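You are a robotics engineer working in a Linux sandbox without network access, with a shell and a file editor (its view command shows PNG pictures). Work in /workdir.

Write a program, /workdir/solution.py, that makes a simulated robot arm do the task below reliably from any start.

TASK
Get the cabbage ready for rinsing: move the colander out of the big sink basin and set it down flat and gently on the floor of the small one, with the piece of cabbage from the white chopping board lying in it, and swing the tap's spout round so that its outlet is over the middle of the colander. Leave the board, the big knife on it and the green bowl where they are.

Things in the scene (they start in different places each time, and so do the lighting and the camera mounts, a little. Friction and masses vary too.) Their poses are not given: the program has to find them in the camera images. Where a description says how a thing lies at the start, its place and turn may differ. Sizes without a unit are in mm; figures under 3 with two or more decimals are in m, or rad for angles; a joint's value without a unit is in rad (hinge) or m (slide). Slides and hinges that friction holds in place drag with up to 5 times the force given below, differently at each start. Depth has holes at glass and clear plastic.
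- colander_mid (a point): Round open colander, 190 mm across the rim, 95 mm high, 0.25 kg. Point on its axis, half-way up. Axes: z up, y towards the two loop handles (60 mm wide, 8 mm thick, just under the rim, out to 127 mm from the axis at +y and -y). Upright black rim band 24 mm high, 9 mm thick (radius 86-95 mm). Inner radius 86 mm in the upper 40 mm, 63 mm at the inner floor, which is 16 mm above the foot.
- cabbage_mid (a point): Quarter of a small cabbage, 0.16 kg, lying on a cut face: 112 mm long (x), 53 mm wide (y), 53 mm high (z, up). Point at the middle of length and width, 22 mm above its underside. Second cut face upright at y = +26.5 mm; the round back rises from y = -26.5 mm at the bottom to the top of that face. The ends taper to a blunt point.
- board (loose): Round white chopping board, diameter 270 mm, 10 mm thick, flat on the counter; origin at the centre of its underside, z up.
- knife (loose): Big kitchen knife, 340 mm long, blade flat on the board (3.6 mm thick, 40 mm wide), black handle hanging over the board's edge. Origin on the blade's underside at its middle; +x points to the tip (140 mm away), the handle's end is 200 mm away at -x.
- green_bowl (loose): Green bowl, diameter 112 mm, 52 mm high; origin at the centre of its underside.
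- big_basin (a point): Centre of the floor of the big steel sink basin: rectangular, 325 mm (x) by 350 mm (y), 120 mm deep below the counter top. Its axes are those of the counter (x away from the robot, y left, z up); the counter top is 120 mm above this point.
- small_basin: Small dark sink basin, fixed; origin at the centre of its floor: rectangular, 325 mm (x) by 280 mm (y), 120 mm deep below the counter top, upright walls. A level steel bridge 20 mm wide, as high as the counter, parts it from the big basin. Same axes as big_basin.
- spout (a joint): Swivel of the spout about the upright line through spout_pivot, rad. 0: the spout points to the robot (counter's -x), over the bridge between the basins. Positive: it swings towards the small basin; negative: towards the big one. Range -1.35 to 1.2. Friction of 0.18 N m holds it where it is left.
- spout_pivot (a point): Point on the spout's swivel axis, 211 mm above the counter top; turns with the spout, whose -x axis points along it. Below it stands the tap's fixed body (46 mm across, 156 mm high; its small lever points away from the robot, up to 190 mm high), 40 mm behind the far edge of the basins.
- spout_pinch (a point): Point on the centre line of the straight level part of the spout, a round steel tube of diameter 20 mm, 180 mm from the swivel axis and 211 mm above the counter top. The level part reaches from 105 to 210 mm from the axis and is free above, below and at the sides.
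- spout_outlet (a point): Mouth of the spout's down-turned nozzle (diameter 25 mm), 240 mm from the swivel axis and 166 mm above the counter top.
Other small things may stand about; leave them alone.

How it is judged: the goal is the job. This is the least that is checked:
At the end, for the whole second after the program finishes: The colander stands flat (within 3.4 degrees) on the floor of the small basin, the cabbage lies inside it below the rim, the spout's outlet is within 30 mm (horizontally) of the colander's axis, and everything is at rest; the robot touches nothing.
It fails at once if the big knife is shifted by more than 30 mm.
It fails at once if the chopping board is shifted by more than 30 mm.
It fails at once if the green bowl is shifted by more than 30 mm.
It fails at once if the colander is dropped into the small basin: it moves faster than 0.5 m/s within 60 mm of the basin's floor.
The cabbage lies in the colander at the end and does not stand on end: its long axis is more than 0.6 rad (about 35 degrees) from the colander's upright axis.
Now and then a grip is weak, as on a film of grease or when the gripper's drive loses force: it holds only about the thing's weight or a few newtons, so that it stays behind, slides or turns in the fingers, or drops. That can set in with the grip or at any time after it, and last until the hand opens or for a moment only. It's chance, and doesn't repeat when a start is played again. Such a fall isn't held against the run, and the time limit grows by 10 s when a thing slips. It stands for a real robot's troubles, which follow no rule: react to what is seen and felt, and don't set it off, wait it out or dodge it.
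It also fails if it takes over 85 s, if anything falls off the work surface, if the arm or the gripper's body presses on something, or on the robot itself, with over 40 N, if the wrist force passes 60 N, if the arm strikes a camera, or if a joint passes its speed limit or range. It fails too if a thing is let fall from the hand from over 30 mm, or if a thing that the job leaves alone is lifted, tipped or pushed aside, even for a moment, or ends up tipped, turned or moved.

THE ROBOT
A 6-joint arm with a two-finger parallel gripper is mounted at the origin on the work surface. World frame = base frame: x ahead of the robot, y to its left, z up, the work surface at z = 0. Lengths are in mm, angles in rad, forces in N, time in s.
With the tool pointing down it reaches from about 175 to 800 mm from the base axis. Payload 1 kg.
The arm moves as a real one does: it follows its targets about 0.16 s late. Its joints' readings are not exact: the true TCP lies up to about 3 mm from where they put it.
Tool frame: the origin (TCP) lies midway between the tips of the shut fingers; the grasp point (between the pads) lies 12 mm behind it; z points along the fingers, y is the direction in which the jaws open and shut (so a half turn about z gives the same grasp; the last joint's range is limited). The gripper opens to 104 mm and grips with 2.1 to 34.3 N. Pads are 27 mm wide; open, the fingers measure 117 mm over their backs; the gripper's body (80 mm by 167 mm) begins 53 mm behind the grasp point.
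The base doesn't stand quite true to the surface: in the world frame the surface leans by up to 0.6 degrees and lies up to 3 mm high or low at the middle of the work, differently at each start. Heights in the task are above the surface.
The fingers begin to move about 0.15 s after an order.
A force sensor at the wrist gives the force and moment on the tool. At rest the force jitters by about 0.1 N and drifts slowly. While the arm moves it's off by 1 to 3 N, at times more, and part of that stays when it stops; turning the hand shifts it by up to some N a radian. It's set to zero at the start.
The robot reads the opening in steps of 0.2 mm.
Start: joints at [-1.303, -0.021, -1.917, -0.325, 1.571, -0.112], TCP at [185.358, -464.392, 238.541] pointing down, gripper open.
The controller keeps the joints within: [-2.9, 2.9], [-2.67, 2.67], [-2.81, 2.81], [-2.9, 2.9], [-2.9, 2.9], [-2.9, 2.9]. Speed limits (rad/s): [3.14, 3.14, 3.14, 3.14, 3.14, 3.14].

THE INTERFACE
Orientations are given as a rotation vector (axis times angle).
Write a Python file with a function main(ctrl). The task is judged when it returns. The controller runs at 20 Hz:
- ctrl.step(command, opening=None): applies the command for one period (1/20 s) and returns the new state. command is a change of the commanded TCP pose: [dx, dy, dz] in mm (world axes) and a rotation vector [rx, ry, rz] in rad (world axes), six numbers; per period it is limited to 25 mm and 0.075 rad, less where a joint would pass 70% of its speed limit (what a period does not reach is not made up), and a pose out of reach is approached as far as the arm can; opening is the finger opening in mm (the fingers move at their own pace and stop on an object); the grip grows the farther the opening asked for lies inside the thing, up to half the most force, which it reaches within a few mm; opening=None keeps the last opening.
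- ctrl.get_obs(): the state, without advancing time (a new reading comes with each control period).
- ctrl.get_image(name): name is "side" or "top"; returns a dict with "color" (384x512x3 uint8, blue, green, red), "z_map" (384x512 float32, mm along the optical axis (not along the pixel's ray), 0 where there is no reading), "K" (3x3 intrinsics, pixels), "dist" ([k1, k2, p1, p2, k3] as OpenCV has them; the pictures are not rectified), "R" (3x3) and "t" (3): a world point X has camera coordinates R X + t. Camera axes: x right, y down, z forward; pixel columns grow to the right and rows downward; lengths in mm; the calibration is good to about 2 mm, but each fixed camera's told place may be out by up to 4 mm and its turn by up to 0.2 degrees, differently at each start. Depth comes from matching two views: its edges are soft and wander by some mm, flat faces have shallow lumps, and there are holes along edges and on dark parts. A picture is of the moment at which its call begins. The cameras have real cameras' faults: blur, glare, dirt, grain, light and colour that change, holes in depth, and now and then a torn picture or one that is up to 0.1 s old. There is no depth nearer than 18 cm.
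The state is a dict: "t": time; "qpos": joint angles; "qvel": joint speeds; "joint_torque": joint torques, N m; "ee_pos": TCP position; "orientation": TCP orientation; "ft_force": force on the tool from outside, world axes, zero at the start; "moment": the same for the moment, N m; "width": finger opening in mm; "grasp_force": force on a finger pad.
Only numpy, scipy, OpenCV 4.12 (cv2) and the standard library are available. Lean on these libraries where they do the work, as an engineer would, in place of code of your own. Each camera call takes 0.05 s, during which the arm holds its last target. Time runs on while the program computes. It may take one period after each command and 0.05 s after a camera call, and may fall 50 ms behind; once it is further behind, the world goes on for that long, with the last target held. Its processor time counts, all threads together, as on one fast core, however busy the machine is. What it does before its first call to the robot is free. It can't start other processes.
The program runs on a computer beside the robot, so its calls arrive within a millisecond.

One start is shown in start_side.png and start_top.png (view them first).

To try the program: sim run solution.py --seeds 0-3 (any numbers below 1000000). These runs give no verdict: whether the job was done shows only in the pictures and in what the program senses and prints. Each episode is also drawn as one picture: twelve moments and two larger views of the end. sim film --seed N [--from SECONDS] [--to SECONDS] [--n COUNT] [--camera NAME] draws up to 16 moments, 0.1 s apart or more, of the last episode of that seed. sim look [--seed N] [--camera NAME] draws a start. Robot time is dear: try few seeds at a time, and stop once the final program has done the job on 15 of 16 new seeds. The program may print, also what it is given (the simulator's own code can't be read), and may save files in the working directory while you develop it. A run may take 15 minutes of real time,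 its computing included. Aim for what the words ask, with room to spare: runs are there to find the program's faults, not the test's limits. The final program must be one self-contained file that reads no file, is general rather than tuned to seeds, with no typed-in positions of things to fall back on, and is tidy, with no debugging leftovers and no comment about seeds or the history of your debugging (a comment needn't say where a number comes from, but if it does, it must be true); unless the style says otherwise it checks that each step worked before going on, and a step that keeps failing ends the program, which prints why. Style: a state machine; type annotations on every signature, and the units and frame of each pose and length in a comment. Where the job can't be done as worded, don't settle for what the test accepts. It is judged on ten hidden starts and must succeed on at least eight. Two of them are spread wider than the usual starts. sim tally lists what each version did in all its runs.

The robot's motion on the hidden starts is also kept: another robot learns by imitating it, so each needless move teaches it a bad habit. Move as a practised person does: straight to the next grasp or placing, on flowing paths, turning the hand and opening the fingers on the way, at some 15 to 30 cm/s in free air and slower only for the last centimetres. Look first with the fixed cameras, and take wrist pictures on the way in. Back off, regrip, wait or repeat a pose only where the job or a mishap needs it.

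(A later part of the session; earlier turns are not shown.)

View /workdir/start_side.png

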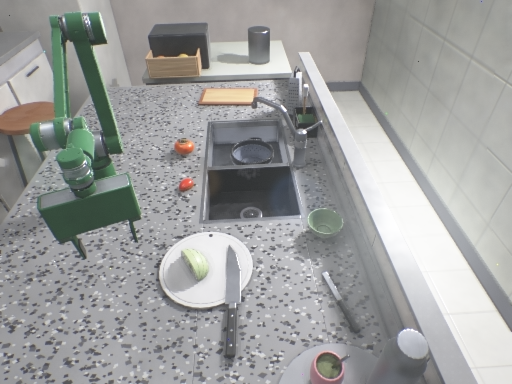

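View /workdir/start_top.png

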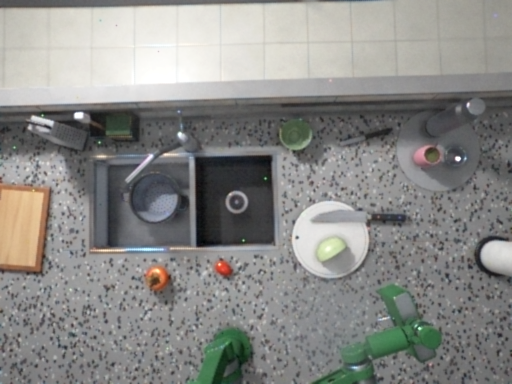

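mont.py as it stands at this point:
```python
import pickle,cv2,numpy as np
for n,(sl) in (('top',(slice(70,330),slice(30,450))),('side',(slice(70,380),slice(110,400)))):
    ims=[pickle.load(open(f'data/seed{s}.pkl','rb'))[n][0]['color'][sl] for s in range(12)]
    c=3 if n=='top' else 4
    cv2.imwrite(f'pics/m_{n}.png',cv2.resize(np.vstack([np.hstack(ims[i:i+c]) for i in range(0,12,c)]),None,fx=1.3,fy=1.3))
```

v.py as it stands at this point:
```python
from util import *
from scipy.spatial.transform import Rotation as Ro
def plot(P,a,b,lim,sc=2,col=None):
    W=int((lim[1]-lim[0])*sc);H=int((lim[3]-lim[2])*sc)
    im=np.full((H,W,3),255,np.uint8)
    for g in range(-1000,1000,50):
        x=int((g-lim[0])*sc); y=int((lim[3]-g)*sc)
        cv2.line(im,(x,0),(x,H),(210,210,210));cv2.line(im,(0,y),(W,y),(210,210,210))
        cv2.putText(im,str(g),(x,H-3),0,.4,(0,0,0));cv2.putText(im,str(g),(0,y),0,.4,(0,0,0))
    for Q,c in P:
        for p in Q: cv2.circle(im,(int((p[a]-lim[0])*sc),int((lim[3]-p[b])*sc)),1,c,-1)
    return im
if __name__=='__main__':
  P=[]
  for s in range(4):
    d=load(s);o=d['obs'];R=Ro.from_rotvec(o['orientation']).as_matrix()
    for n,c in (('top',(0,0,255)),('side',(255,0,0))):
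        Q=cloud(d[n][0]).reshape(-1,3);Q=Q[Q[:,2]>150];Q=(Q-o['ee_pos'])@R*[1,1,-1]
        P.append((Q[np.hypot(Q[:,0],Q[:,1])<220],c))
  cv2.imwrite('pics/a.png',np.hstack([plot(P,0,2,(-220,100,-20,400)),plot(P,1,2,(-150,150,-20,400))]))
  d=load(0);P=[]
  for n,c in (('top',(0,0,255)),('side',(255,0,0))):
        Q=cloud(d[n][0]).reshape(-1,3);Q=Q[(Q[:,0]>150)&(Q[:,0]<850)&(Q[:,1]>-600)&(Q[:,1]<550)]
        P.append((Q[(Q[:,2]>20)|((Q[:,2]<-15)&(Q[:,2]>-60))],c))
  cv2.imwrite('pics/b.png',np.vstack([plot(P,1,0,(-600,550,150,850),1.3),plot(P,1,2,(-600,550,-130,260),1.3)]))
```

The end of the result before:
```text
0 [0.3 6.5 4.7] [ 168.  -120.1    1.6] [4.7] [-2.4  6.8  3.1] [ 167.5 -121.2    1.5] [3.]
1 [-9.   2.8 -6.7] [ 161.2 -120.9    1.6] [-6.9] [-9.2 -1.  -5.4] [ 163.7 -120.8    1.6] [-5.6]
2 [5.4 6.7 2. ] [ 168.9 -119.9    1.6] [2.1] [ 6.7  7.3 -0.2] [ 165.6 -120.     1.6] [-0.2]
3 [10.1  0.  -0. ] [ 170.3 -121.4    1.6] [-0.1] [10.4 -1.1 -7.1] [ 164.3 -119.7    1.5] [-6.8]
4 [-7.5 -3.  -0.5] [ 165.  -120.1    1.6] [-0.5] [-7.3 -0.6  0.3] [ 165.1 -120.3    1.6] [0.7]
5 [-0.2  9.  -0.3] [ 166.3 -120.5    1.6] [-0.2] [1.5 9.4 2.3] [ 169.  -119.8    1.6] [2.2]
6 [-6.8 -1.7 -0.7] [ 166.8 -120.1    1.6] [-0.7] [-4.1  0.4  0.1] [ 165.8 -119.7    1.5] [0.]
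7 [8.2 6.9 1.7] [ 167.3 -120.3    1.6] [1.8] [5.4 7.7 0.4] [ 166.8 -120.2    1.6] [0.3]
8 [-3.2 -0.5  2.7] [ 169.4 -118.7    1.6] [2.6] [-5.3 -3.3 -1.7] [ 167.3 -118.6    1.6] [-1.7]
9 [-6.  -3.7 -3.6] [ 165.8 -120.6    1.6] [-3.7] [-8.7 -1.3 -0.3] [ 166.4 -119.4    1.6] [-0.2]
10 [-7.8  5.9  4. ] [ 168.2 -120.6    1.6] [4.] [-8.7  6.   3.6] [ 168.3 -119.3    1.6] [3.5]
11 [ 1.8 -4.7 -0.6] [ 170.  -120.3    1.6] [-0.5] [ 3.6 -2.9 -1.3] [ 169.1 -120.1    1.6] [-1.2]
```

```bash
cd /workdir; cat > p1_head.py <<'E'
"""Put the colander in the small basin, the cabbage in the colander and the spout over it.

Units: mm, rad, N, s. Three frames are used, all with z up:
  world    the robot's base frame;
  level    world x and y, with z as the height above the (slightly leaning) counter top;
  sink     the level frame moved to the middle of the bridge between the basins and
           turned to the counter's axes (the big basin is at +y, the tap at +x).
Everything is planned in the level frame; Arm converts to and from the world frame.
"""
from __future__ import annotations

from collections import Counter
from dataclasses import dataclass
from enum import Enum, auto
from typing import Any, Callable

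import cv2
import numpy as np
from scipy import ndimage
from scipy.optimize import least_squares
from scipy.spatial.transform import Rotation, Slerp

Array = np.ndarray
UP = np.array([0.0, 0.0, 1.0])

# Sink and tap (mm, sink frame).
BASIN_DEPTH = 120.0
BASIN_HALF_X = 162.5
BIG_BASIN_Y = (10.0, 360.0)
SMALL_BASIN_Y = (-290.0, -10.0)
PIVOT = np.array([BASIN_HALF_X + 40.0, 0.0, 0.0])  # foot of the spout's swivel axis
SPOUT_HEIGHT = 211.0
OUTLET_RADIUS = 240.0  # from the swivel axis
PINCH_RADIUS = 175.0  # from the swivel axis
SPOUT_RANGE = (-1.35, 1.2)  # rad
# Centre line of tap and spout as (distance from the swivel axis, height), mm.
SPOUT_LINE = np.array([[0, 60], [0, 150], [30, 135], [65, 180], [105, 211], [140, 211],
                       [175, 211], [210, 211], [238, 205], [240, 175]], float)

# Colander (mm, in its own frame: origin under the foot, z along its axis).
RIM_HEIGHT = 95.0
RIM_RADIUS = 90.5  # middle of the rim band
RIM_THICKNESS = 9.0
INNER_FLOOR = 16.0
HANDLE_REACH = 127.0
COLANDER_PROFILE = np.array([[0, 16], [63, 16], [87, 55], [90, 93]], float)  # (radius, z)

# Cabbage (mm).
CABBAGE_LENGTH = 112.0
CABBAGE_WIDTH = 53.0
CABBAGE_HEIGHT = 53.0


# ---------------------------------------------------------------------------- geometry

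def wrap(angle: float | Array, period: float = 2 * np.pi) -> float | Array:
    """The equivalent angle nearest to zero (rad)."""
    return (angle + period / 2) % period - period / 2


def heading(angle: float) -> Array:
    """Horizontal unit vector at an angle (rad) from +x."""
    return np.array([np.cos(angle), np.sin(angle), 0.0])


def bearing(vector: Array) -> float:
    """Angle (rad) of a vector's horizontal part from +x."""
    return float(np.arctan2(vector[1], vector[0]))


def turn(angle: float) -> Rotation:
    """Rotation about the vertical (rad)."""
    return Rotation.from_rotvec(angle * UP)


def at_height(point: Array, z: float) -> Array:
    """The point (mm) with its z replaced."""
    return np.array([point[0], point[1], z])


def flat_distance(a: Array, b: Array) -> float:
    """Horizontal distance (mm) between two points."""
    return float(np.hypot(a[0] - b[0], a[1] - b[1]))


def box_distance(points: Array, low: Array, high: Array) -> Array:
    """Signed distance (mm, negative inside) from points to an axis-aligned box."""
    excess = np.maximum(low - points, points - high)
    return np.linalg.norm(np.maximum(excess, 0), axis=-1) + np.minimum(excess.max(axis=-1), 0)


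def basin_distance(points: Array, span_y: tuple[float, float]) -> Array:
    """Signed horizontal distance (mm) from sink-frame points to one basin's outline."""
    return box_distance(points[..., :2], np.array([-BASIN_HALF_X, span_y[0]]),
                        np.array([BASIN_HALF_X, span_y[1]]))


def opening_distance(points: Array) -> Array:
    """Signed horizontal distance (mm) from sink-frame points to the nearer basin."""
    return np.minimum(basin_distance(points, BIG_BASIN_Y), basin_distance(points, SMALL_BASIN_Y))


@dataclass
class Sink:
    """Where the sink is. Arguments and results are in mm and rad, level frame."""
    origin: Array  # middle of the bridge
    yaw: float  # of the counter's x axis

    def local(self, points: Array) -> Array:
        """Level frame to sink frame."""
        return (points - self.origin) @ turn(self.yaw).as_matrix()

    def level(self, points: Array) -> Array:
        """Sink frame to level frame."""
        return points @ turn(self.yaw).as_matrix().T + self.origin

    def clearance(self, points: Array) -> Array:
        """Distance of points from the counter top and the basins' walls and floors."""
        to_wall, z = -opening_distance(self.local(points)), points[..., 2]
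        in_basin = np.minimum(np.hypot(to_wall, np.maximum(z, 0)), z + BASIN_DEPTH)
        return np.where(to_wall > 0, in_basin, np.maximum(z, to_wall))

    def spout_point(self, angle: float, radius: float, z: float) -> Array:
        """Point at a distance along the spout and a height, for a swivel angle."""
        return self.level(PIVOT - radius * heading(angle) + z * UP)

    def spout_points(self, angle: float) -> Array:
        """Points along the centre line of tap and spout, for a swivel angle."""
        return self.level(PIVOT - SPOUT_LINE[:, :1] * heading(angle) + SPOUT_LINE[:, 1:] * UP)

    def spout_angle_to(self, point: Array) -> float:
        """Swivel angle at which the spout points at a place."""
        return bearing(PIVOT - self.local(point))

    def rinse_spot(self) -> Array:
        """Place on the small basin's floor, midway between its sides, that the outlet passes."""
        y = float(np.mean(SMALL_BASIN_Y))
        return self.level(np.array([PIVOT[0] - np.sqrt(OUTLET_RADIUS**2 - y**2), y, -BASIN_DEPTH]))


@dataclass
class Colander:
    """Pose of the colander, level frame."""
    foot: Array  # centre of its underside, mm
    axis: Array  # unit vector from the foot to the opening
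    handle: Array  # unit vector towards either handle

    @property
    def tilt(self) -> float:
        """Angle of its axis from the vertical (rad)."""
        return float(np.arccos(np.clip(self.axis[2], -1, 1)))

    @property
    def rotation(self) -> Rotation:
        """Orientation of its own frame (y towards a handle)."""
        return Rotation.from_matrix(np.c_[np.cross(self.handle, self.axis), self.handle, self.axis])


@dataclass
class Cabbage:
    """Pose of the cabbage, level frame."""
    centre: Array  # middle of its outline at the height of what it lies on, mm
    yaw: float  # of its long axis, rad
    width: float  # of its outline, mm

E
cat > p2_vision.py <<'E'

# ---------------------------------------------------------------------------- vision

@dataclass
class View:
    """One picture as a point cloud (mm, level frame; NaN where there is no depth)."""
    points: Array  # rows x columns x 3
    solid: Array  # True where the depth is valid and not smeared across an edge
    colour: Array  # blue, green, red
    eye: Array  # the camera's place


class Camera:
    """A fixed depth camera, levelled against the counter top in its first picture."""

    def __init__(self, ctrl: Any, name: str) -> None:
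        self.ctrl, self.name = ctrl, name
        self.rays: Array | None = None  # world frame, per mm of depth
        self.plane = np.zeros(3)  # counter top in the world frame: z = plane . (x, y, 1), mm

    def look(self) -> View:
        """Take a picture."""
        image = self.ctrl.get_image(self.name)
        depth = image["z_map"]
        eye = -image["R"].T @ image["t"]
        if self.rays is None:
            self._set_up(image, eye)
        points = self.rays * np.where(depth > 0, depth, np.nan)[..., None] + eye.astype(np.float32)
        points[..., 2] -= self.plane[0] * points[..., 0] + self.plane[1] * points[..., 1] + self.plane[2]
        kernel = np.ones((3, 3), np.uint8)
        spread = cv2.dilate(depth, kernel) - cv2.erode(np.where(depth > 0, depth, 1e4), kernel)
        eye[2] -= self.plane @ [eye[0], eye[1], 1.0]
        return View(points, (depth > 0) & (spread < 45), image["color"], eye)

    def _set_up(self, image: dict[str, Array], eye: Array) -> None:
        """Work out the pixels' rays and fit the plane of the counter top."""
        depth = image["z_map"]
        x, y = cv2.initInverseRectificationMap(image["K"], image["dist"], np.eye(3), np.eye(3),
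                                               depth.shape[::-1], cv2.CV_32FC1)
        self.rays = np.dstack([x, y, np.ones_like(x)]) @ image["R"].astype(np.float32)
        points = (self.rays[::4, ::4] * depth[::4, ::4, None] + eye).reshape(-1, 3)
        points = points[(np.hypot(points[:, 0], points[:, 1]) < 850) & (points[:, 0] > 100)]
        rows = np.c_[points[:, :2], np.ones(len(points))]
        for tolerance in (20, 8, 5, 3.5, 3.5):
            near = np.abs(rows @ self.plane - points[:, 2]) < tolerance
            self.plane = np.linalg.lstsq(rows[near], points[near, 2], rcond=None)[0]


def thin(points: Array, count: int) -> Array:
    """At most about `count` of the points, evenly picked."""
    return points[np.linspace(0, len(points) - 1, min(count, len(points))).astype(int)]


def points_over_sink(views: list[View], sink: Sink, low: float, high: float,
                     margin: float, solid_only: bool = True) -> Array:
    """Points (level frame) between two heights, within a margin of the basins; all in mm."""
    found = []
    for view in views:
        z = view.points[..., 2]
        keep = (z > low) & (z < high) & (np.abs(z) > 5)
        points = view.points[keep & view.solid if solid_only else keep]
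        found.append(points[opening_distance(sink.local(points)) < margin])
    return np.vstack(found).astype(float)


def find_sink(top: View) -> Sink | None:
    """Fit the two basins' outlines to the openings in the counter top."""
    z = top.points[..., 2]
    reachable = np.hypot(top.points[..., 0], top.points[..., 1]) < 1000
    sunk = (z < -12) & (z > -BASIN_DEPTH - 25) & reachable
    labels, count = ndimage.label(cv2.morphologyEx(sunk.astype(np.uint8), cv2.MORPH_OPEN, np.ones((3, 3))))
    sizes = np.bincount(labels.ravel())
    sunk &= (labels > 0) & (sizes[labels] > 1000)
    if sunk.sum() < 5000:
        return None

    def on_counter(mask: Array) -> Array:
        rays = top.points[mask] - top.eye
        return top.eye - rays * (top.eye[2] / rays[:, 2:])

    (x, y), _, angle = cv2.minAreaRect(on_counter(sunk)[:, :2].astype(np.float32))
    yaw = wrap(np.radians(angle), np.pi / 2)
    origin = np.array([x, y, 0]) - (BIG_BASIN_Y[1] + SMALL_BASIN_Y[0]) / 2 * heading(yaw + np.pi / 2)
    beside_counter = cv2.dilate((np.abs(z) <= 12).astype(np.uint8), np.ones((3, 3))) > 0
    edge = thin(on_counter(sunk & beside_counter), 500)

    def misfit(p: Array) -> Array:
        return opening_distance(Sink(np.array([p[0], p[1], 0]), p[2]).local(edge)) - p[3]

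    fit = least_squares(misfit, [origin[0], origin[1], yaw, 0], loss="soft_l1", f_scale=2,
                        x_scale=[1, 1, 0.005, 1], max_nfev=25)
    if np.mean(np.abs(fit.fun) < 6) < 0.7:
        return None
    return Sink(np.array([fit.x[0], fit.x[1], 0.0]), float(fit.x[2]))


def find_spout(views: list[View], sink: Sink) -> float | None:
    """Swivel angle (rad) of the spout, from the points on its level part."""
    points = np.vstack([v.points[np.abs(v.points[..., 2] - SPOUT_HEIGHT - 4) < 16] for v in views])
    offsets = PIVOT - sink.local(points)
    radii, angles = np.hypot(offsets[:, 0], offsets[:, 1]), np.arctan2(offsets[:, 1], offsets[:, 0])
    angles = angles[(radii > 115) & (radii < 235)
                    & (angles > SPOUT_RANGE[0] - 0.1) & (angles < SPOUT_RANGE[1] + 0.1)]
    if len(angles) < 40:
        return None
    trials = np.arange(*SPOUT_RANGE, 0.02)
    best = trials[np.argmax((np.abs(angles - trials[:, None]) < 0.07).sum(axis=1))]
    on_tube = angles[np.abs(angles - best) < 0.11]
    return float(np.mean(on_tube)) if len(on_tube) >= 40 else None


def shell_distance(points: Array, foot: Array, axis: Array) -> Array:
    """Distance (mm) of points from the shell of a colander with this foot and axis."""
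    offsets = points - foot
    z = offsets @ axis
    section = np.c_[np.linalg.norm(offsets - z[:, None] * axis, axis=1), z][:, None] - COLANDER_PROFILE[:-1]
    pieces = np.diff(COLANDER_PROFILE, axis=0)
    share = np.clip((section * pieces).sum(axis=2) / (pieces**2).sum(axis=1), 0, 1)
    return np.linalg.norm(section - share[..., None] * pieces, axis=2).min(axis=1)


def fit_shell(points: Array, middle: Array, axis: Array) -> tuple[float, Array, Array]:
    """Refine a guess of the colander's middle and axis; gives (share explained, foot, axis)."""
    sideways = np.linalg.svd(axis[None])[2][1:]

    def pose(p: Array) -> tuple[Array, Array]:
        direction = axis + p[3:] @ sideways / 80
        direction /= np.linalg.norm(direction)
        return middle + p[:3] - RIM_HEIGHT / 2 * direction, direction

    p = np.zeros(5)
    for scale in (15, 3):
        fit = least_squares(lambda q: shell_distance(points, *pose(q)), p, loss="cauchy",
                            f_scale=scale, x_scale=20, max_nfev=15, ftol=1e-3)
        p = fit.x
    return float(np.mean(fit.fun < 7)), *pose(p)


def find_colander(views: list[View], sink: Sink, good_share: float = 0.8) -> Colander | None:
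    """Fit the colander's shell to what stands in the sink; other attitudes than upright if need be."""
    points = points_over_sink(views, sink, -BASIN_DEPTH + 9, 150, 15)
    points = points[sink.clearance(points) > 10]
    if len(points) < 300:
        return None
    points = points[np.linalg.norm(points - np.median(points, axis=0), axis=1) < 170]
    sample = thin(points, 350)
    middle = np.percentile(sample, [5, 95], axis=0).mean(axis=0)
    share, foot, axis = fit_shell(sample, middle, UP)
    if share < good_share:
        leaning = [np.sin(tilt) * heading(a) + np.cos(tilt) * UP
                   for tilt in (0.8, 1.7) for a in np.arange(6) * np.pi / 3]
        fits = [fit_shell(sample, middle, guess) for guess in [*leaning, -UP]]
        share, foot, axis = max([(share, foot, axis), *fits], key=lambda fit: fit[0])
    if share < 0.45:
        return None
    return Colander(foot, axis, find_handle(views, sink, foot, axis))


def find_handle(views: list[View], sink: Sink, foot: Array, axis: Array) -> Array:
    """Direction (level frame) in which points stick out of the colander under its rim."""
    rim_z = foot[2] + RIM_HEIGHT * axis[2]
    points = points_over_sink(views, sink, rim_z - HANDLE_REACH, rim_z + HANDLE_REACH, 15, False)
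    points = points[sink.clearance(points) > 9] - foot
    sideways = np.linalg.svd(axis[None])[2][1:]
    planar, z = points @ sideways.T, points @ axis
    radii = np.linalg.norm(planar, axis=1)
    planar = planar[(radii > 106) & (radii < HANDLE_REACH + 8) & (z > 55) & (z < RIM_HEIGHT + 3)]
    angles = np.arctan2(planar[:, 1], planar[:, 0])
    trials = np.arange(0, np.pi, 0.03)
    votes = (np.abs(wrap(angles - trials[:, None], np.pi)) < 0.33).sum(axis=1)
    best = trials[np.argmax(ndimage.gaussian_filter1d(votes.astype(float), 3, mode="wrap"))]
    return heading(best)[:2] @ sideways


def greenness(colour: Array) -> Array:
    """How yellow-green pixels are, whatever their brightness; zero for grey."""
    blue, green, red = np.moveaxis(colour.astype(np.float32), -1, 0)
    return (green - 0.6 * blue - 0.4 * red) / (green + 20)


def find_cabbage(top: View, sink: Sink, colander: Colander | None) -> Cabbage | None:
    """The green lump of the cabbage's size on the counter, the board, a basin's floor or in the colander."""
    with np.errstate(invalid="ignore"):
        seen = (np.hypot(top.points[..., 0], top.points[..., 1]) < 850) & (top.points[..., 2] < 90)
        seen &= np.abs(top.points[..., 2]) > 20
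    points = top.points[seen].astype(float)
    free = sink.clearance(points) > 20
    if colander is not None:
        free &= shell_distance(points, colander.foot, colander.axis) > 11
    mask = np.zeros(seen.shape, np.uint8)
    mask[seen] = free
    mask = cv2.morphologyEx(mask, cv2.MORPH_CLOSE, np.ones((2, 2)))
    labels, _ = ndimage.label(cv2.morphologyEx(mask, cv2.MORPH_OPEN, np.ones((5, 5))))
    best, best_misfit = None, 3.0
    for index, window in enumerate(ndimage.find_objects(labels), start=1):
        window = tuple(slice(max(s.start - 8, 0), s.stop + 8) for s in window)
        blob = labels[window] == index
        if not 120 < blob.sum() < 1200:
            continue
        cabbage, misfit = measure_lump(top.points[window], top.colour[window], blob)
        if misfit < best_misfit:
            best, best_misfit = cabbage, misfit
    return best


def measure_lump(points: Array, colour: Array, blob: Array) -> tuple[Cabbage, float]:
    """Pose of a lump in a picture's window, and how unlike the cabbage it is (about 1 if alike)."""
    valid = np.isfinite(points[..., 2])
    around = ndimage.binary_dilation(blob, iterations=6) & ~ndimage.binary_dilation(blob, iterations=3)
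    lump = points[blob & valid].astype(float)
    summit = np.percentile(lump[:, 2], 97)
    support = float(np.percentile(points[around & valid][:, 2], 40))
    lump = lump[lump[:, 2] > summit - CABBAGE_HEIGHT + 12]
    axes = np.linalg.svd(lump[:, :2] - lump[:, :2].mean(axis=0), full_matrices=False)[2]
    low, high = np.percentile(lump[:, :2] @ axes.T, [1, 99], axis=0)
    length, width = high - low
    green = np.median(greenness(colour[blob])) - np.median(greenness(colour[around]))
    misfit = np.linalg.norm([(length - 0.92 * CABBAGE_LENGTH) / 12,
                             (width - np.clip(width, 45, 72)) / 6,
                             (summit - support - np.clip(summit - support, 35, 58)) / 6,
                             min(green - 0.06, 0) / 0.02])
    return Cabbage(at_height((low + high) / 2 @ axes, support), bearing(axes[0]), float(width)), float(misfit)

E
cat > tv.py <<'E'
import time,pickle,sys,numpy as np,cv2
cv2.setNumThreads(1)
open('vis.py','w').write(open('p1_head.py').read()+open('p2_vision.py').read())
import vis; from vis import *
np.set_printoptions(precision=1,suppress=True,linewidth=200)
class C:
    def __init__(s,d,k): s.d=d;s.k=k
    def get_image(s,n): return s.d[n][s.k]
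ml=vis.measure_lump; fs=vis.fit_shell; L=[]
def m2(*a):
    r=ml(*a); L.append(round(r[1],1)); return r
def f2(*a):
    r=fs(*a); L.append(('sh',round(r[0],2))); return r
vis.measure_lump=m2; vis.fit_shell=f2
ims=[]
for s in range(12):
  d=pickle.load(open(f'data/seed{s}.pkl','rb'))
  for k in (0,1):
    L.clear();T=[time.perf_counter()];t=lambda:T.append(time.perf_counter())
    cams=[Camera(C(d,k),n) for n in('top','side')];V=[c.look() for c in cams];t()
    sk=find_sink(V[0]);t();sp=find_spout(V,sk);t();co=find_colander(V,sk);t();ca=find_cabbage(V[0],sk,co);t()
    print(s,sk.origin[:2],'%.3f'%sk.yaw,'sp %.2f'%sp, '%.3f'%(find_spout(V[:1],sk)-find_spout(V[1:],sk)),sk.local(co.foot),'tilt %.3f h %.0f'%(co.tilt,np.degrees(wrap(bearing(co.handle)-sk.yaw-np.pi/2,np.pi))),ca and (ca.centre,round(np.degrees(wrap(ca.yaw,np.pi))).real,round(ca.width)),L,(np.diff(T)*1000).astype(int))
  I=d['top'][1];im=cv2.resize(I['color'],None,fx=2,fy=2,interpolation=cv2.INTER_CUBIC)
  def dr(P,c):
    P=np.array(P,float).reshape(-1,3);P[:,2]+=np.c_[P[:,:2],np.ones(len(P))]@cams[0].plane
    u=cv2.projectPoints(P,cv2.Rodrigues(I['R'])[0],I['t'],I['K'],I['dist'])[0]*2+.5
    cv2.polylines(im,[(u*16).astype(np.int32)],False,c,1,cv2.LINE_AA,4)
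  for a,b in (BIG_BASIN_Y,SMALL_BASIN_Y): dr(sk.level(np.array([[-162.5,a,0],[162.5,a,0],[162.5,b,0],[-162.5,b,0],[-162.5,a,0]])),(0,255,255))
  dr(sk.spout_points(sp),(0,0,255))
  dr([co.foot+co.rotation.apply(95*heading(a)+95*UP) for a in np.linspace(0,6.29,40)],(0,255,0))
  dr([co.foot+85*co.axis+x*co.handle for x in(-127,127)],(0,255,0))
  if ca: dr([ca.centre+15*UP+a*56*heading(ca.yaw)+b*26.5*heading(ca.yaw+np.pi/2) for a,b in((1,1),(1,-1),(-1,-1),(-1,1),(1,1))],(0,0,255))
  ims.append(im[200:560,150:800])
cv2.imwrite('pics/a.png',np.vstack([np.hstack(ims[i:i+3]) for i in range(0,12,3)]))
E
OMP_NUM_THREADS=1 python3 tv.py
```

View /workdir/pics/a.png

```text
0 [533.7  94.7] -0.044 sp -0.87 -0.048 [  43.6  218.  -120.1] tilt 0.016 h 13 (array([ 447.7, -401.1,    9.9]), 65, 52) [('sh', 0.85), 9.1, 3.2, 1.0, 0.3, 4.9] [85 13  1 46 15]
0 [533.5  94.3] -0.041 sp -0.88 -0.045 [  44.9  219.4 -120.3] tilt 0.019 h 13 (array([ 733.3, -334. ,    0.7]), 43, 66) [('sh', 0.81), 9.9, 2.9, 0.4, 0.4, 5.0] [76 11  1 46 14]
1 [515.  157.5] 0.038 sp -0.96 -0.006 [  17.1  182.  -121. ] tilt 0.007 h -4 (array([ 795.6, -204.9,    3.6]), 78, 53) [('sh', 0.81), 17.0, 0.3, 2.8, 0.4, 4.7] [78 10  1 47 14]
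1 [514.8 157.8] 0.041 sp -0.95 -0.015 [  18.7  181.5 -120.4] tilt 0.017 h -4 (array([ 433.2, -412.3,    9.2]), 42, 51) [('sh', 0.77), ('sh', 0.77), ('sh', 0.77), ('sh', 0.77), ('sh', 0.77), ('sh', 0.77), ('sh', 0.77), ('sh', 0.72), ('sh', 0.72), ('sh', 0.71), ('sh', 0.74), ('sh', 0.74), ('sh', 0.73), ('sh', 0.45), 16.6, 0.5, 2.8, 0.4, 5.0] [ 73  11   1 271  19]
2 [522.8  96.6] -0.031 sp -1.03 -0.032 [  33.1  206.7 -120.6] tilt 0.023 h -25 (array([ 493.5, -367.6,    9.2]), 1, 51) [('sh', 0.89), 15.4, 2.4, 1.0, 0.7, 5.0] [78 11  1 45 13]
2 [523.   96.6] -0.031 sp -1.02 -0.017 [  31.2  204.1 -120.8] tilt 0.016 h -26 (array([ 493.4, -369. ,    9.3]), 4, 53) [('sh', 0.89), 14.8, 2.1, 0.6, 0.5, 6.0] [72 12  1 45 13]
3 [508.9  96.7] 0.006 sp -0.98 -0.005 [   5.7  182.8 -121.2] tilt 0.008 h -21 (array([ 427.9, -369.7,    8.8]), -40, 48) [('sh', 0.87), 18.4, 3.8, 0.4, 2.2, 0.0, 5.2] [75 11  1 46 14]
3 [508.8  97.5] 0.005 sp -0.98 -0.008 [   3.5  181.2 -120.8] tilt 0.025 h -20 (array([ 427.9, -369.7,    8.9]), -38, 48) [('sh', 0.84), 18.2, 3.2, 0.3, 2.1, 0.3, 5.2] [74 16  2 62 20]
4 [536.1 108.3] -0.037 sp -0.96 -0.020 [  32.2  177.7 -121.3] tilt 0.007 h -13 (array([ 452.4, -516.3,    8.7]), 61, 58) [('sh', 0.9), 1.8, 0.1, 25.2, 5.9] [86 15  2 60 17]
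4 [536.5 108.8] -0.036 sp -0.95 -0.020 [  29.1  178.4 -121.5] tilt 0.043 h -16 (array([ 451.1, -515.8,    9.1]), 59, 57) [('sh', 0.85), 7.5, 1.6, 0.1, 5.9] [82 17  2 61 17]
5 [532.2 132.1] -0.019 sp -0.88 -0.029 [   2.5  178.  -121. ] tilt 0.016 h -27 (array([ 533.2, -412. ,    9.3]), -49, 48) [('sh', 0.86), 9.1, 2.7, 1.0, 0.2, 4.0] [97 16  2 63 18]
5 [531.9 132. ] -0.019 sp -0.88 -0.042 [   4.2  178.7 -120. ] tilt 0.016 h -27 (array([ 533.6, -414.1,    9.7]), -49, 50) [('sh', 0.87), 11.5, 2.6, 1.3, 0.1, 4.2] [100  16   2  61  18]
6 [521.7 100.8] -0.007 sp -0.95 0.012 [  54.8  202.2 -120.7] tilt 0.005 h -10 (array([ 400.9, -310.6,    8. ]), 15, 50) [('sh', 0.87), 15.0, 2.2, 0.4, 5.7] [97 15  2 64 18]
6 [522.  100.8] -0.007 sp -0.95 0.016 [  54.5  200.3 -120.7] tilt 0.012 h -10 (array([ 401.7, -311.6,    8.3]), 13, 49) [('sh', 0.84), 14.3, 2.2, 0.4, 5.7] [103  14   2  65  17]
7 [524.9 134.9] -0.020 sp -0.95 -0.003 [  18.6  220.6 -121.2] tilt 0.029 h 19 (array([ 759.7, -247.5,    0.7]), 59, 54) [('sh', 0.84), 16.7, 2.2, 0.1, 0.4, 5.5] [102  16   2  60  19]
7 [524.7 134.5] -0.021 sp -0.94 -0.014 [  20.5  219.4 -120.6] tilt 0.038 h 18 (array([ 537.6, -407.5,    9.1]), 3, 50) [('sh', 0.85), 16.2, 1.2, 0.9, 0.4, 5.6] [100  16   2  61  19]
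8 [513.9 148.1] 0.021 sp -0.92 -0.034 [  45.9  175.7 -120.1] tilt 0.010 h -7 (array([ 446.4, -306.7,    8.8]), -77, 47) [('sh', 0.84), 19.2, 1.9, 0.8, 0.1, 5.8] [101  18   2  70  20]
8 [513.9 148.6] 0.022 sp -0.92 -0.033 [  45.5  177.  -120.1] tilt 0.008 h -6 (array([ 447.1, -306.3,    8.6]), -77, 48) [('sh', 0.85), 18.2, 1.4, 0.8, 0.1, 5.7] [98 15  2 70 19]
9 [535.6 106.8] 0.023 sp -0.98 -0.086 [  36.9  220.  -120.7] tilt 0.011 h 24 (array([ 383.9, -400.2,    9.5]), 34, 53) [('sh', 0.76), ('sh', 0.76), ('sh', 0.76), ('sh', 0.76), ('sh', 0.76), ('sh', 0.76), ('sh', 0.76), ('sh', 0.73), ('sh', 0.73), ('sh', 0.71), ('sh', 0.71), ('sh', 0.72), ('sh', 0.74), ('sh', 0.38), 3.8, 2.4, 2.9, 0.6, 4.4] [ 93  16   2 331  13]
9 [534.3 106.7] 0.021 sp -0.99 -0.105 [  35.2  218.9 -121.7] tilt 0.030 h 24 (array([ 383.1, -400.9,    9.7]), 34, 51) [('sh', 0.8), 3.7, 2.5, 0.2, 4.2] [76 15  2 62 18]
10 [538.9  89.5] -0.030 sp -1.06 -0.006 [  26.4  160.8 -120.9] tilt 0.009 h 21 (array([ 781.9, -234.3,    1.7]), 84, 57) [('sh', 0.83), 0.1, 1.9, 0.2, 5.3] [89 15  2 53 19]
10 [538.5  89.6] -0.031 sp -1.06 -0.014 [  27.1  160.9 -120.1] tilt 0.005 h 23 (array([ 457.4, -437.2,    8.2]), 7, 52) [('sh', 0.83), 0.6, 2.1, 0.0, 5.2] [78 11  1 60 17]
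11 [509.4 107.2] -0.034 sp -0.96 0.005 [  11.1  219.7 -119.7] tilt 0.022 h -23 (array([ 696.4, -303.2,   -0.2]), 54, 63) [('sh', 0.86), 26.6, 3.2, 0.3, 0.4, 4.0] [95 17  2 60 20]
11 [509.5 107.5] -0.035 sp -0.96 0.015 [  10.6  219.6 -120.8] tilt 0.011 h -23 (array([ 703. , -303.7,   -0. ]), 64, 59) [('sh', 0.81), 26.2, 3.1, 0.2, 0.4, 4.9] [90 16  2 64 20]
```

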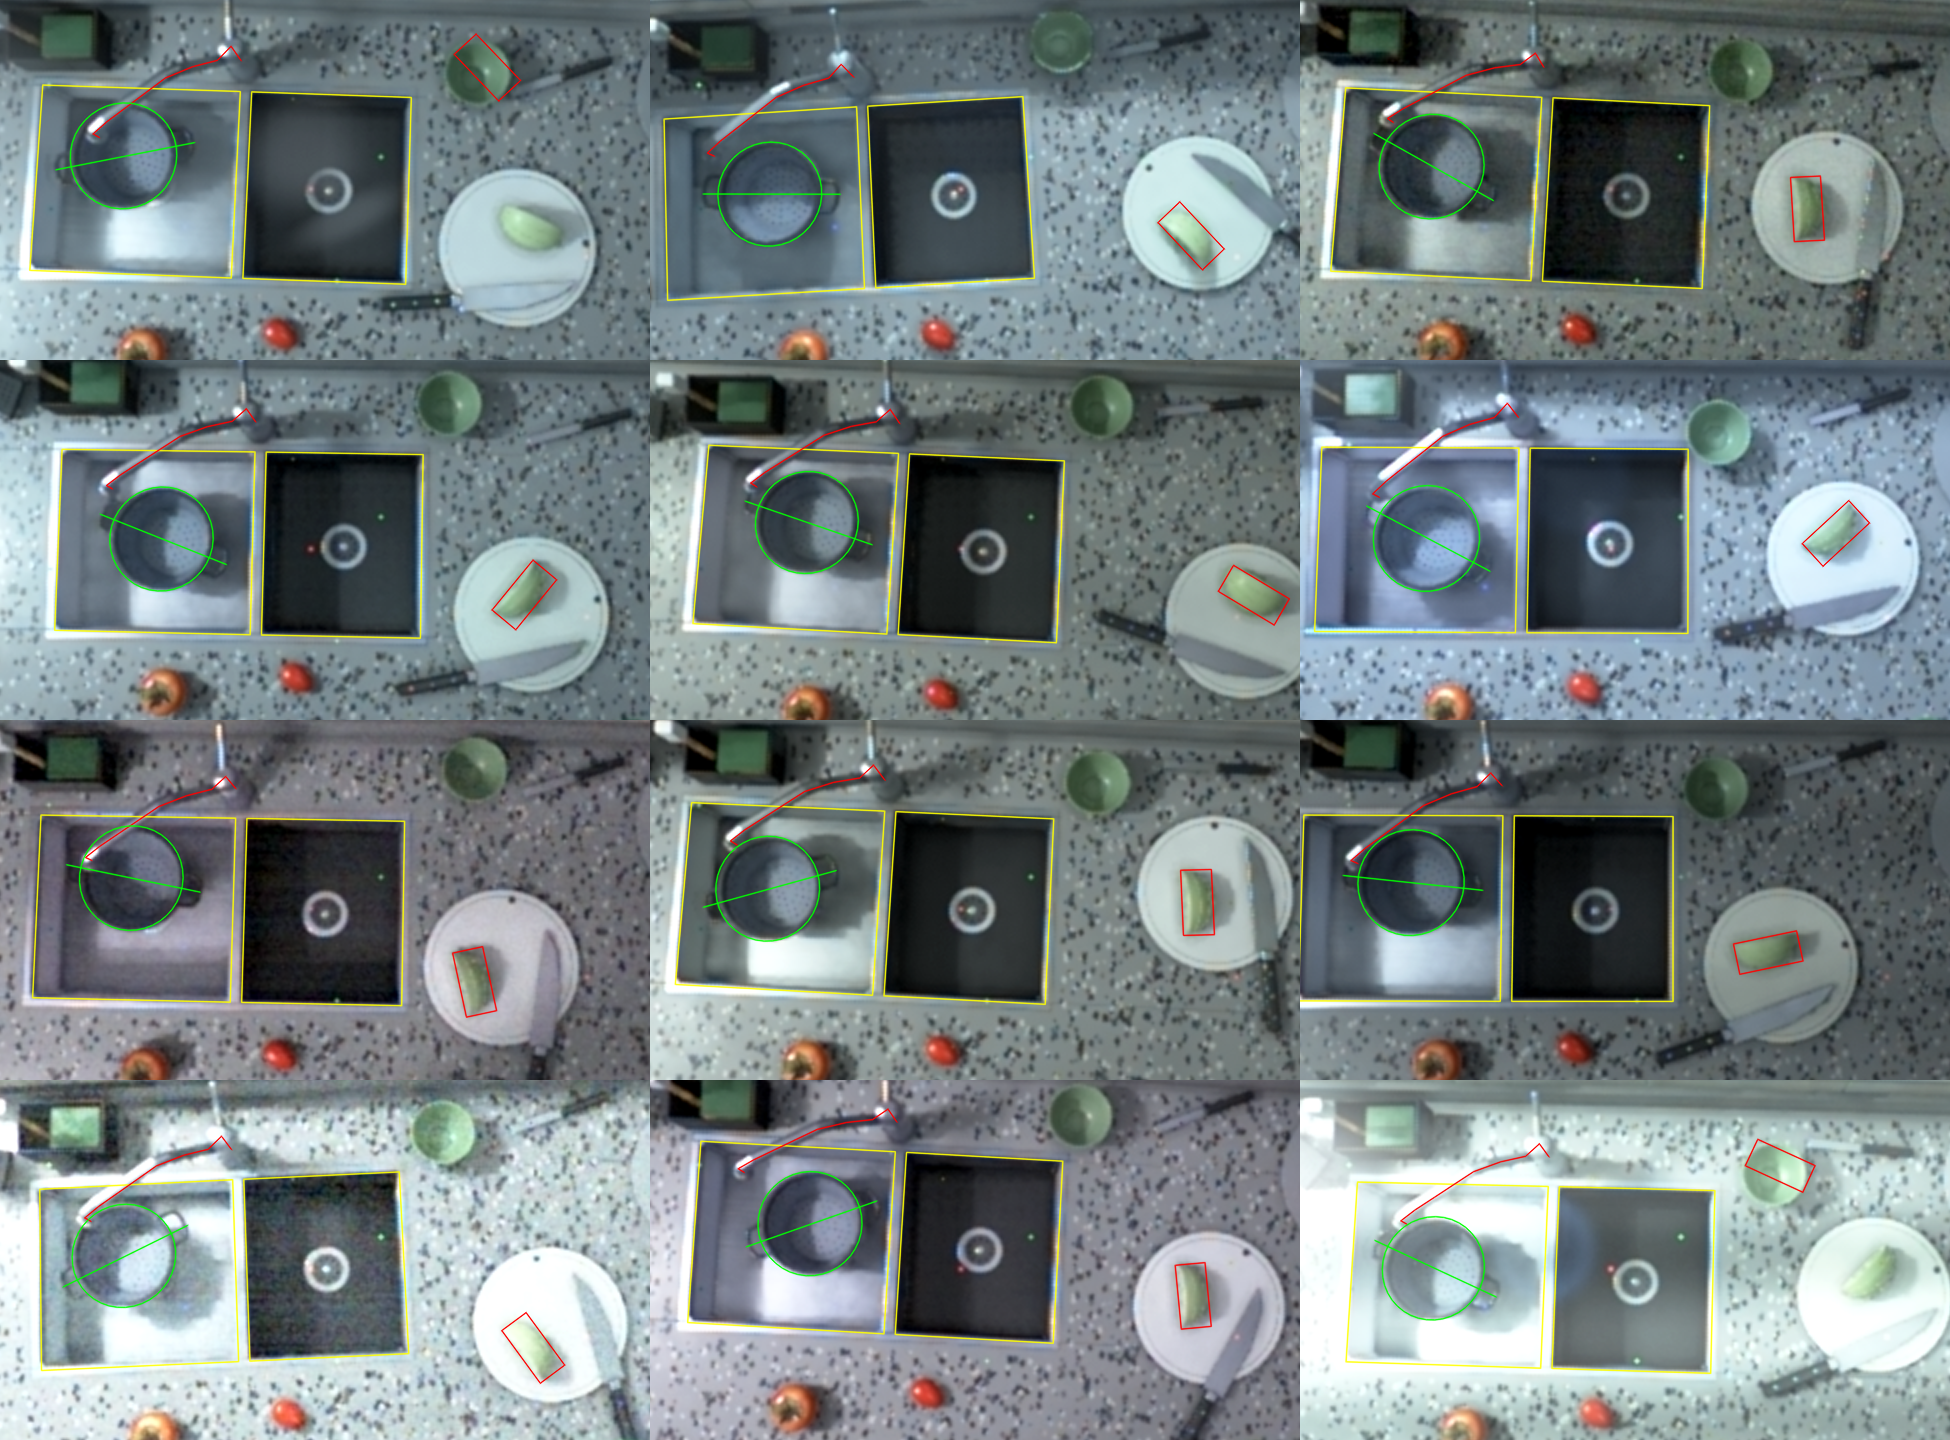

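```bash
cd /workdir; cat > tv2.py <<'E'
import pickle,numpy as np,cv2
from vis import *
from v import plot
np.set_printoptions(precision=1,suppress=True,linewidth=200)
class C:
    def __init__(s,d,k): s.d=d;s.k=k
    def get_image(s,n): return s.d[n][s.k]
ims=[];CB=[]
for s in range(12):
  d=pickle.load(open(f'data/seed{s}.pkl','rb'));P=[];out=[]
  for k in (0,1,2):
    cams=[Camera(C(d,k),n) for n in('top','side')];V=[c.look() for c in cams]
    sk=find_sink(V[0]);sp=find_spout(V,sk)
    if k==0: sp0=sp;sk0=sk
    for v,c in zip(V,((0,0,255),(255,0,0))):
        Q=v.points[(v.points[...,2]>100)&(v.points[...,2]<240)]
        Q=(PIVOT-sk0.local(Q))@turn(sp0).as_matrix()*[1,1,-1];Q=Q[(Q[:,2]>195)|(Q[:,0]<40)];P.append((Q[(abs(Q[:,1])<60)&(Q[:,0]>-50)&(Q[:,0]<270)],c))
    a,b=[find_colander([v],sk,.5) for v in V]
    out.append((a.foot+60*a.axis-b.foot-60*b.axis))
    ca=find_cabbage(V[0],sk,a)
    if ca.centre[0]<600:
      for v,c in zip(V,((0,0,255),(255,0,0))):
        Q=v.points[v.solid&(v.points[...,2]>5)];Q=(Q-ca.centre)@turn(ca.yaw).as_matrix();Q=Q[(abs(Q[:,:2])<70).all(1)]
        if v is V[0]: sg=np.sign(Q[Q[:,2]>40][:,1].mean())
        if s<4:CB.append((Q*[1,sg,1],c))
  print(s,*out)
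  ims.append(plot(P,0,1,(-50,270,-50,50),2))
cv2.imwrite('pics/a.png',np.vstack([np.hstack(ims[i:i+2]) for i in range(0,12,2)]))
cv2.imwrite('pics/b.png',np.hstack([plot([(Q[Q[:,2]>8],c) for Q,c in CB],0,1,(-70,70,-70,70),4),plot([(Q[abs(Q[:,0])<12],c) for Q,c in CB],1,2,(-70,70,-70,70),4),plot([(Q[abs(Q[:,1])<30],c) for Q,c in CB],0,2,(-70,70,-70,70),4)]))
E
python3 tv2.py
```

View /workdir/pics/a.png

View /workdir/pics/b.png

```text
0 [4.9 1.  4.2] [4.9 1.8 4.3] [3.2 1.6 2.2]
1 [-5.   8.   1.6] [-3.8  8.3  4.4] [-2.9  6.9  0.7]
2 [1.4 0.3 3.4] [ 1.9 -1.8  3.7] [ 2.3 -0.3  3.8]
3 [-1.6 -2.   1.2] [-3.9 -2.4  1.6] [-1.7 -1.9  3.6]
4 [ 2.7 -1.6  2.4] [ 3.9 -2.4  2.8] [ 1.3 -2.5  2.5]
5 [2.8 1.1 1.1] [2.1 2.2 0.4] [-0.   0.9  2.3]
6 [-5.3 -1.7  1.8] [-3.9 -3.   2.4] [-6.7 -2.7  1. ]
7 [ 2.2 -6.6  2.1] [ 1.1 -3.1  3. ] [ 1.5 -4.2  3.5]
8 [0.6 1.5 0.7] [ 1.9  4.8 -0. ] [-0.1  4.6  3.2]
9 [11.8  3.4  4.1] [12.6  2.4  1.7] [13.8  3.9  0.4]
10 [ 3.1 -6.5  2.9] [ 3.8 -5.6  3. ] [ 4.1 -7.8  2.2]
11 [-3.4 -2.1  1.6] [-3.  -2.8  4.3] [-7.2 -4.2  2.3]
```

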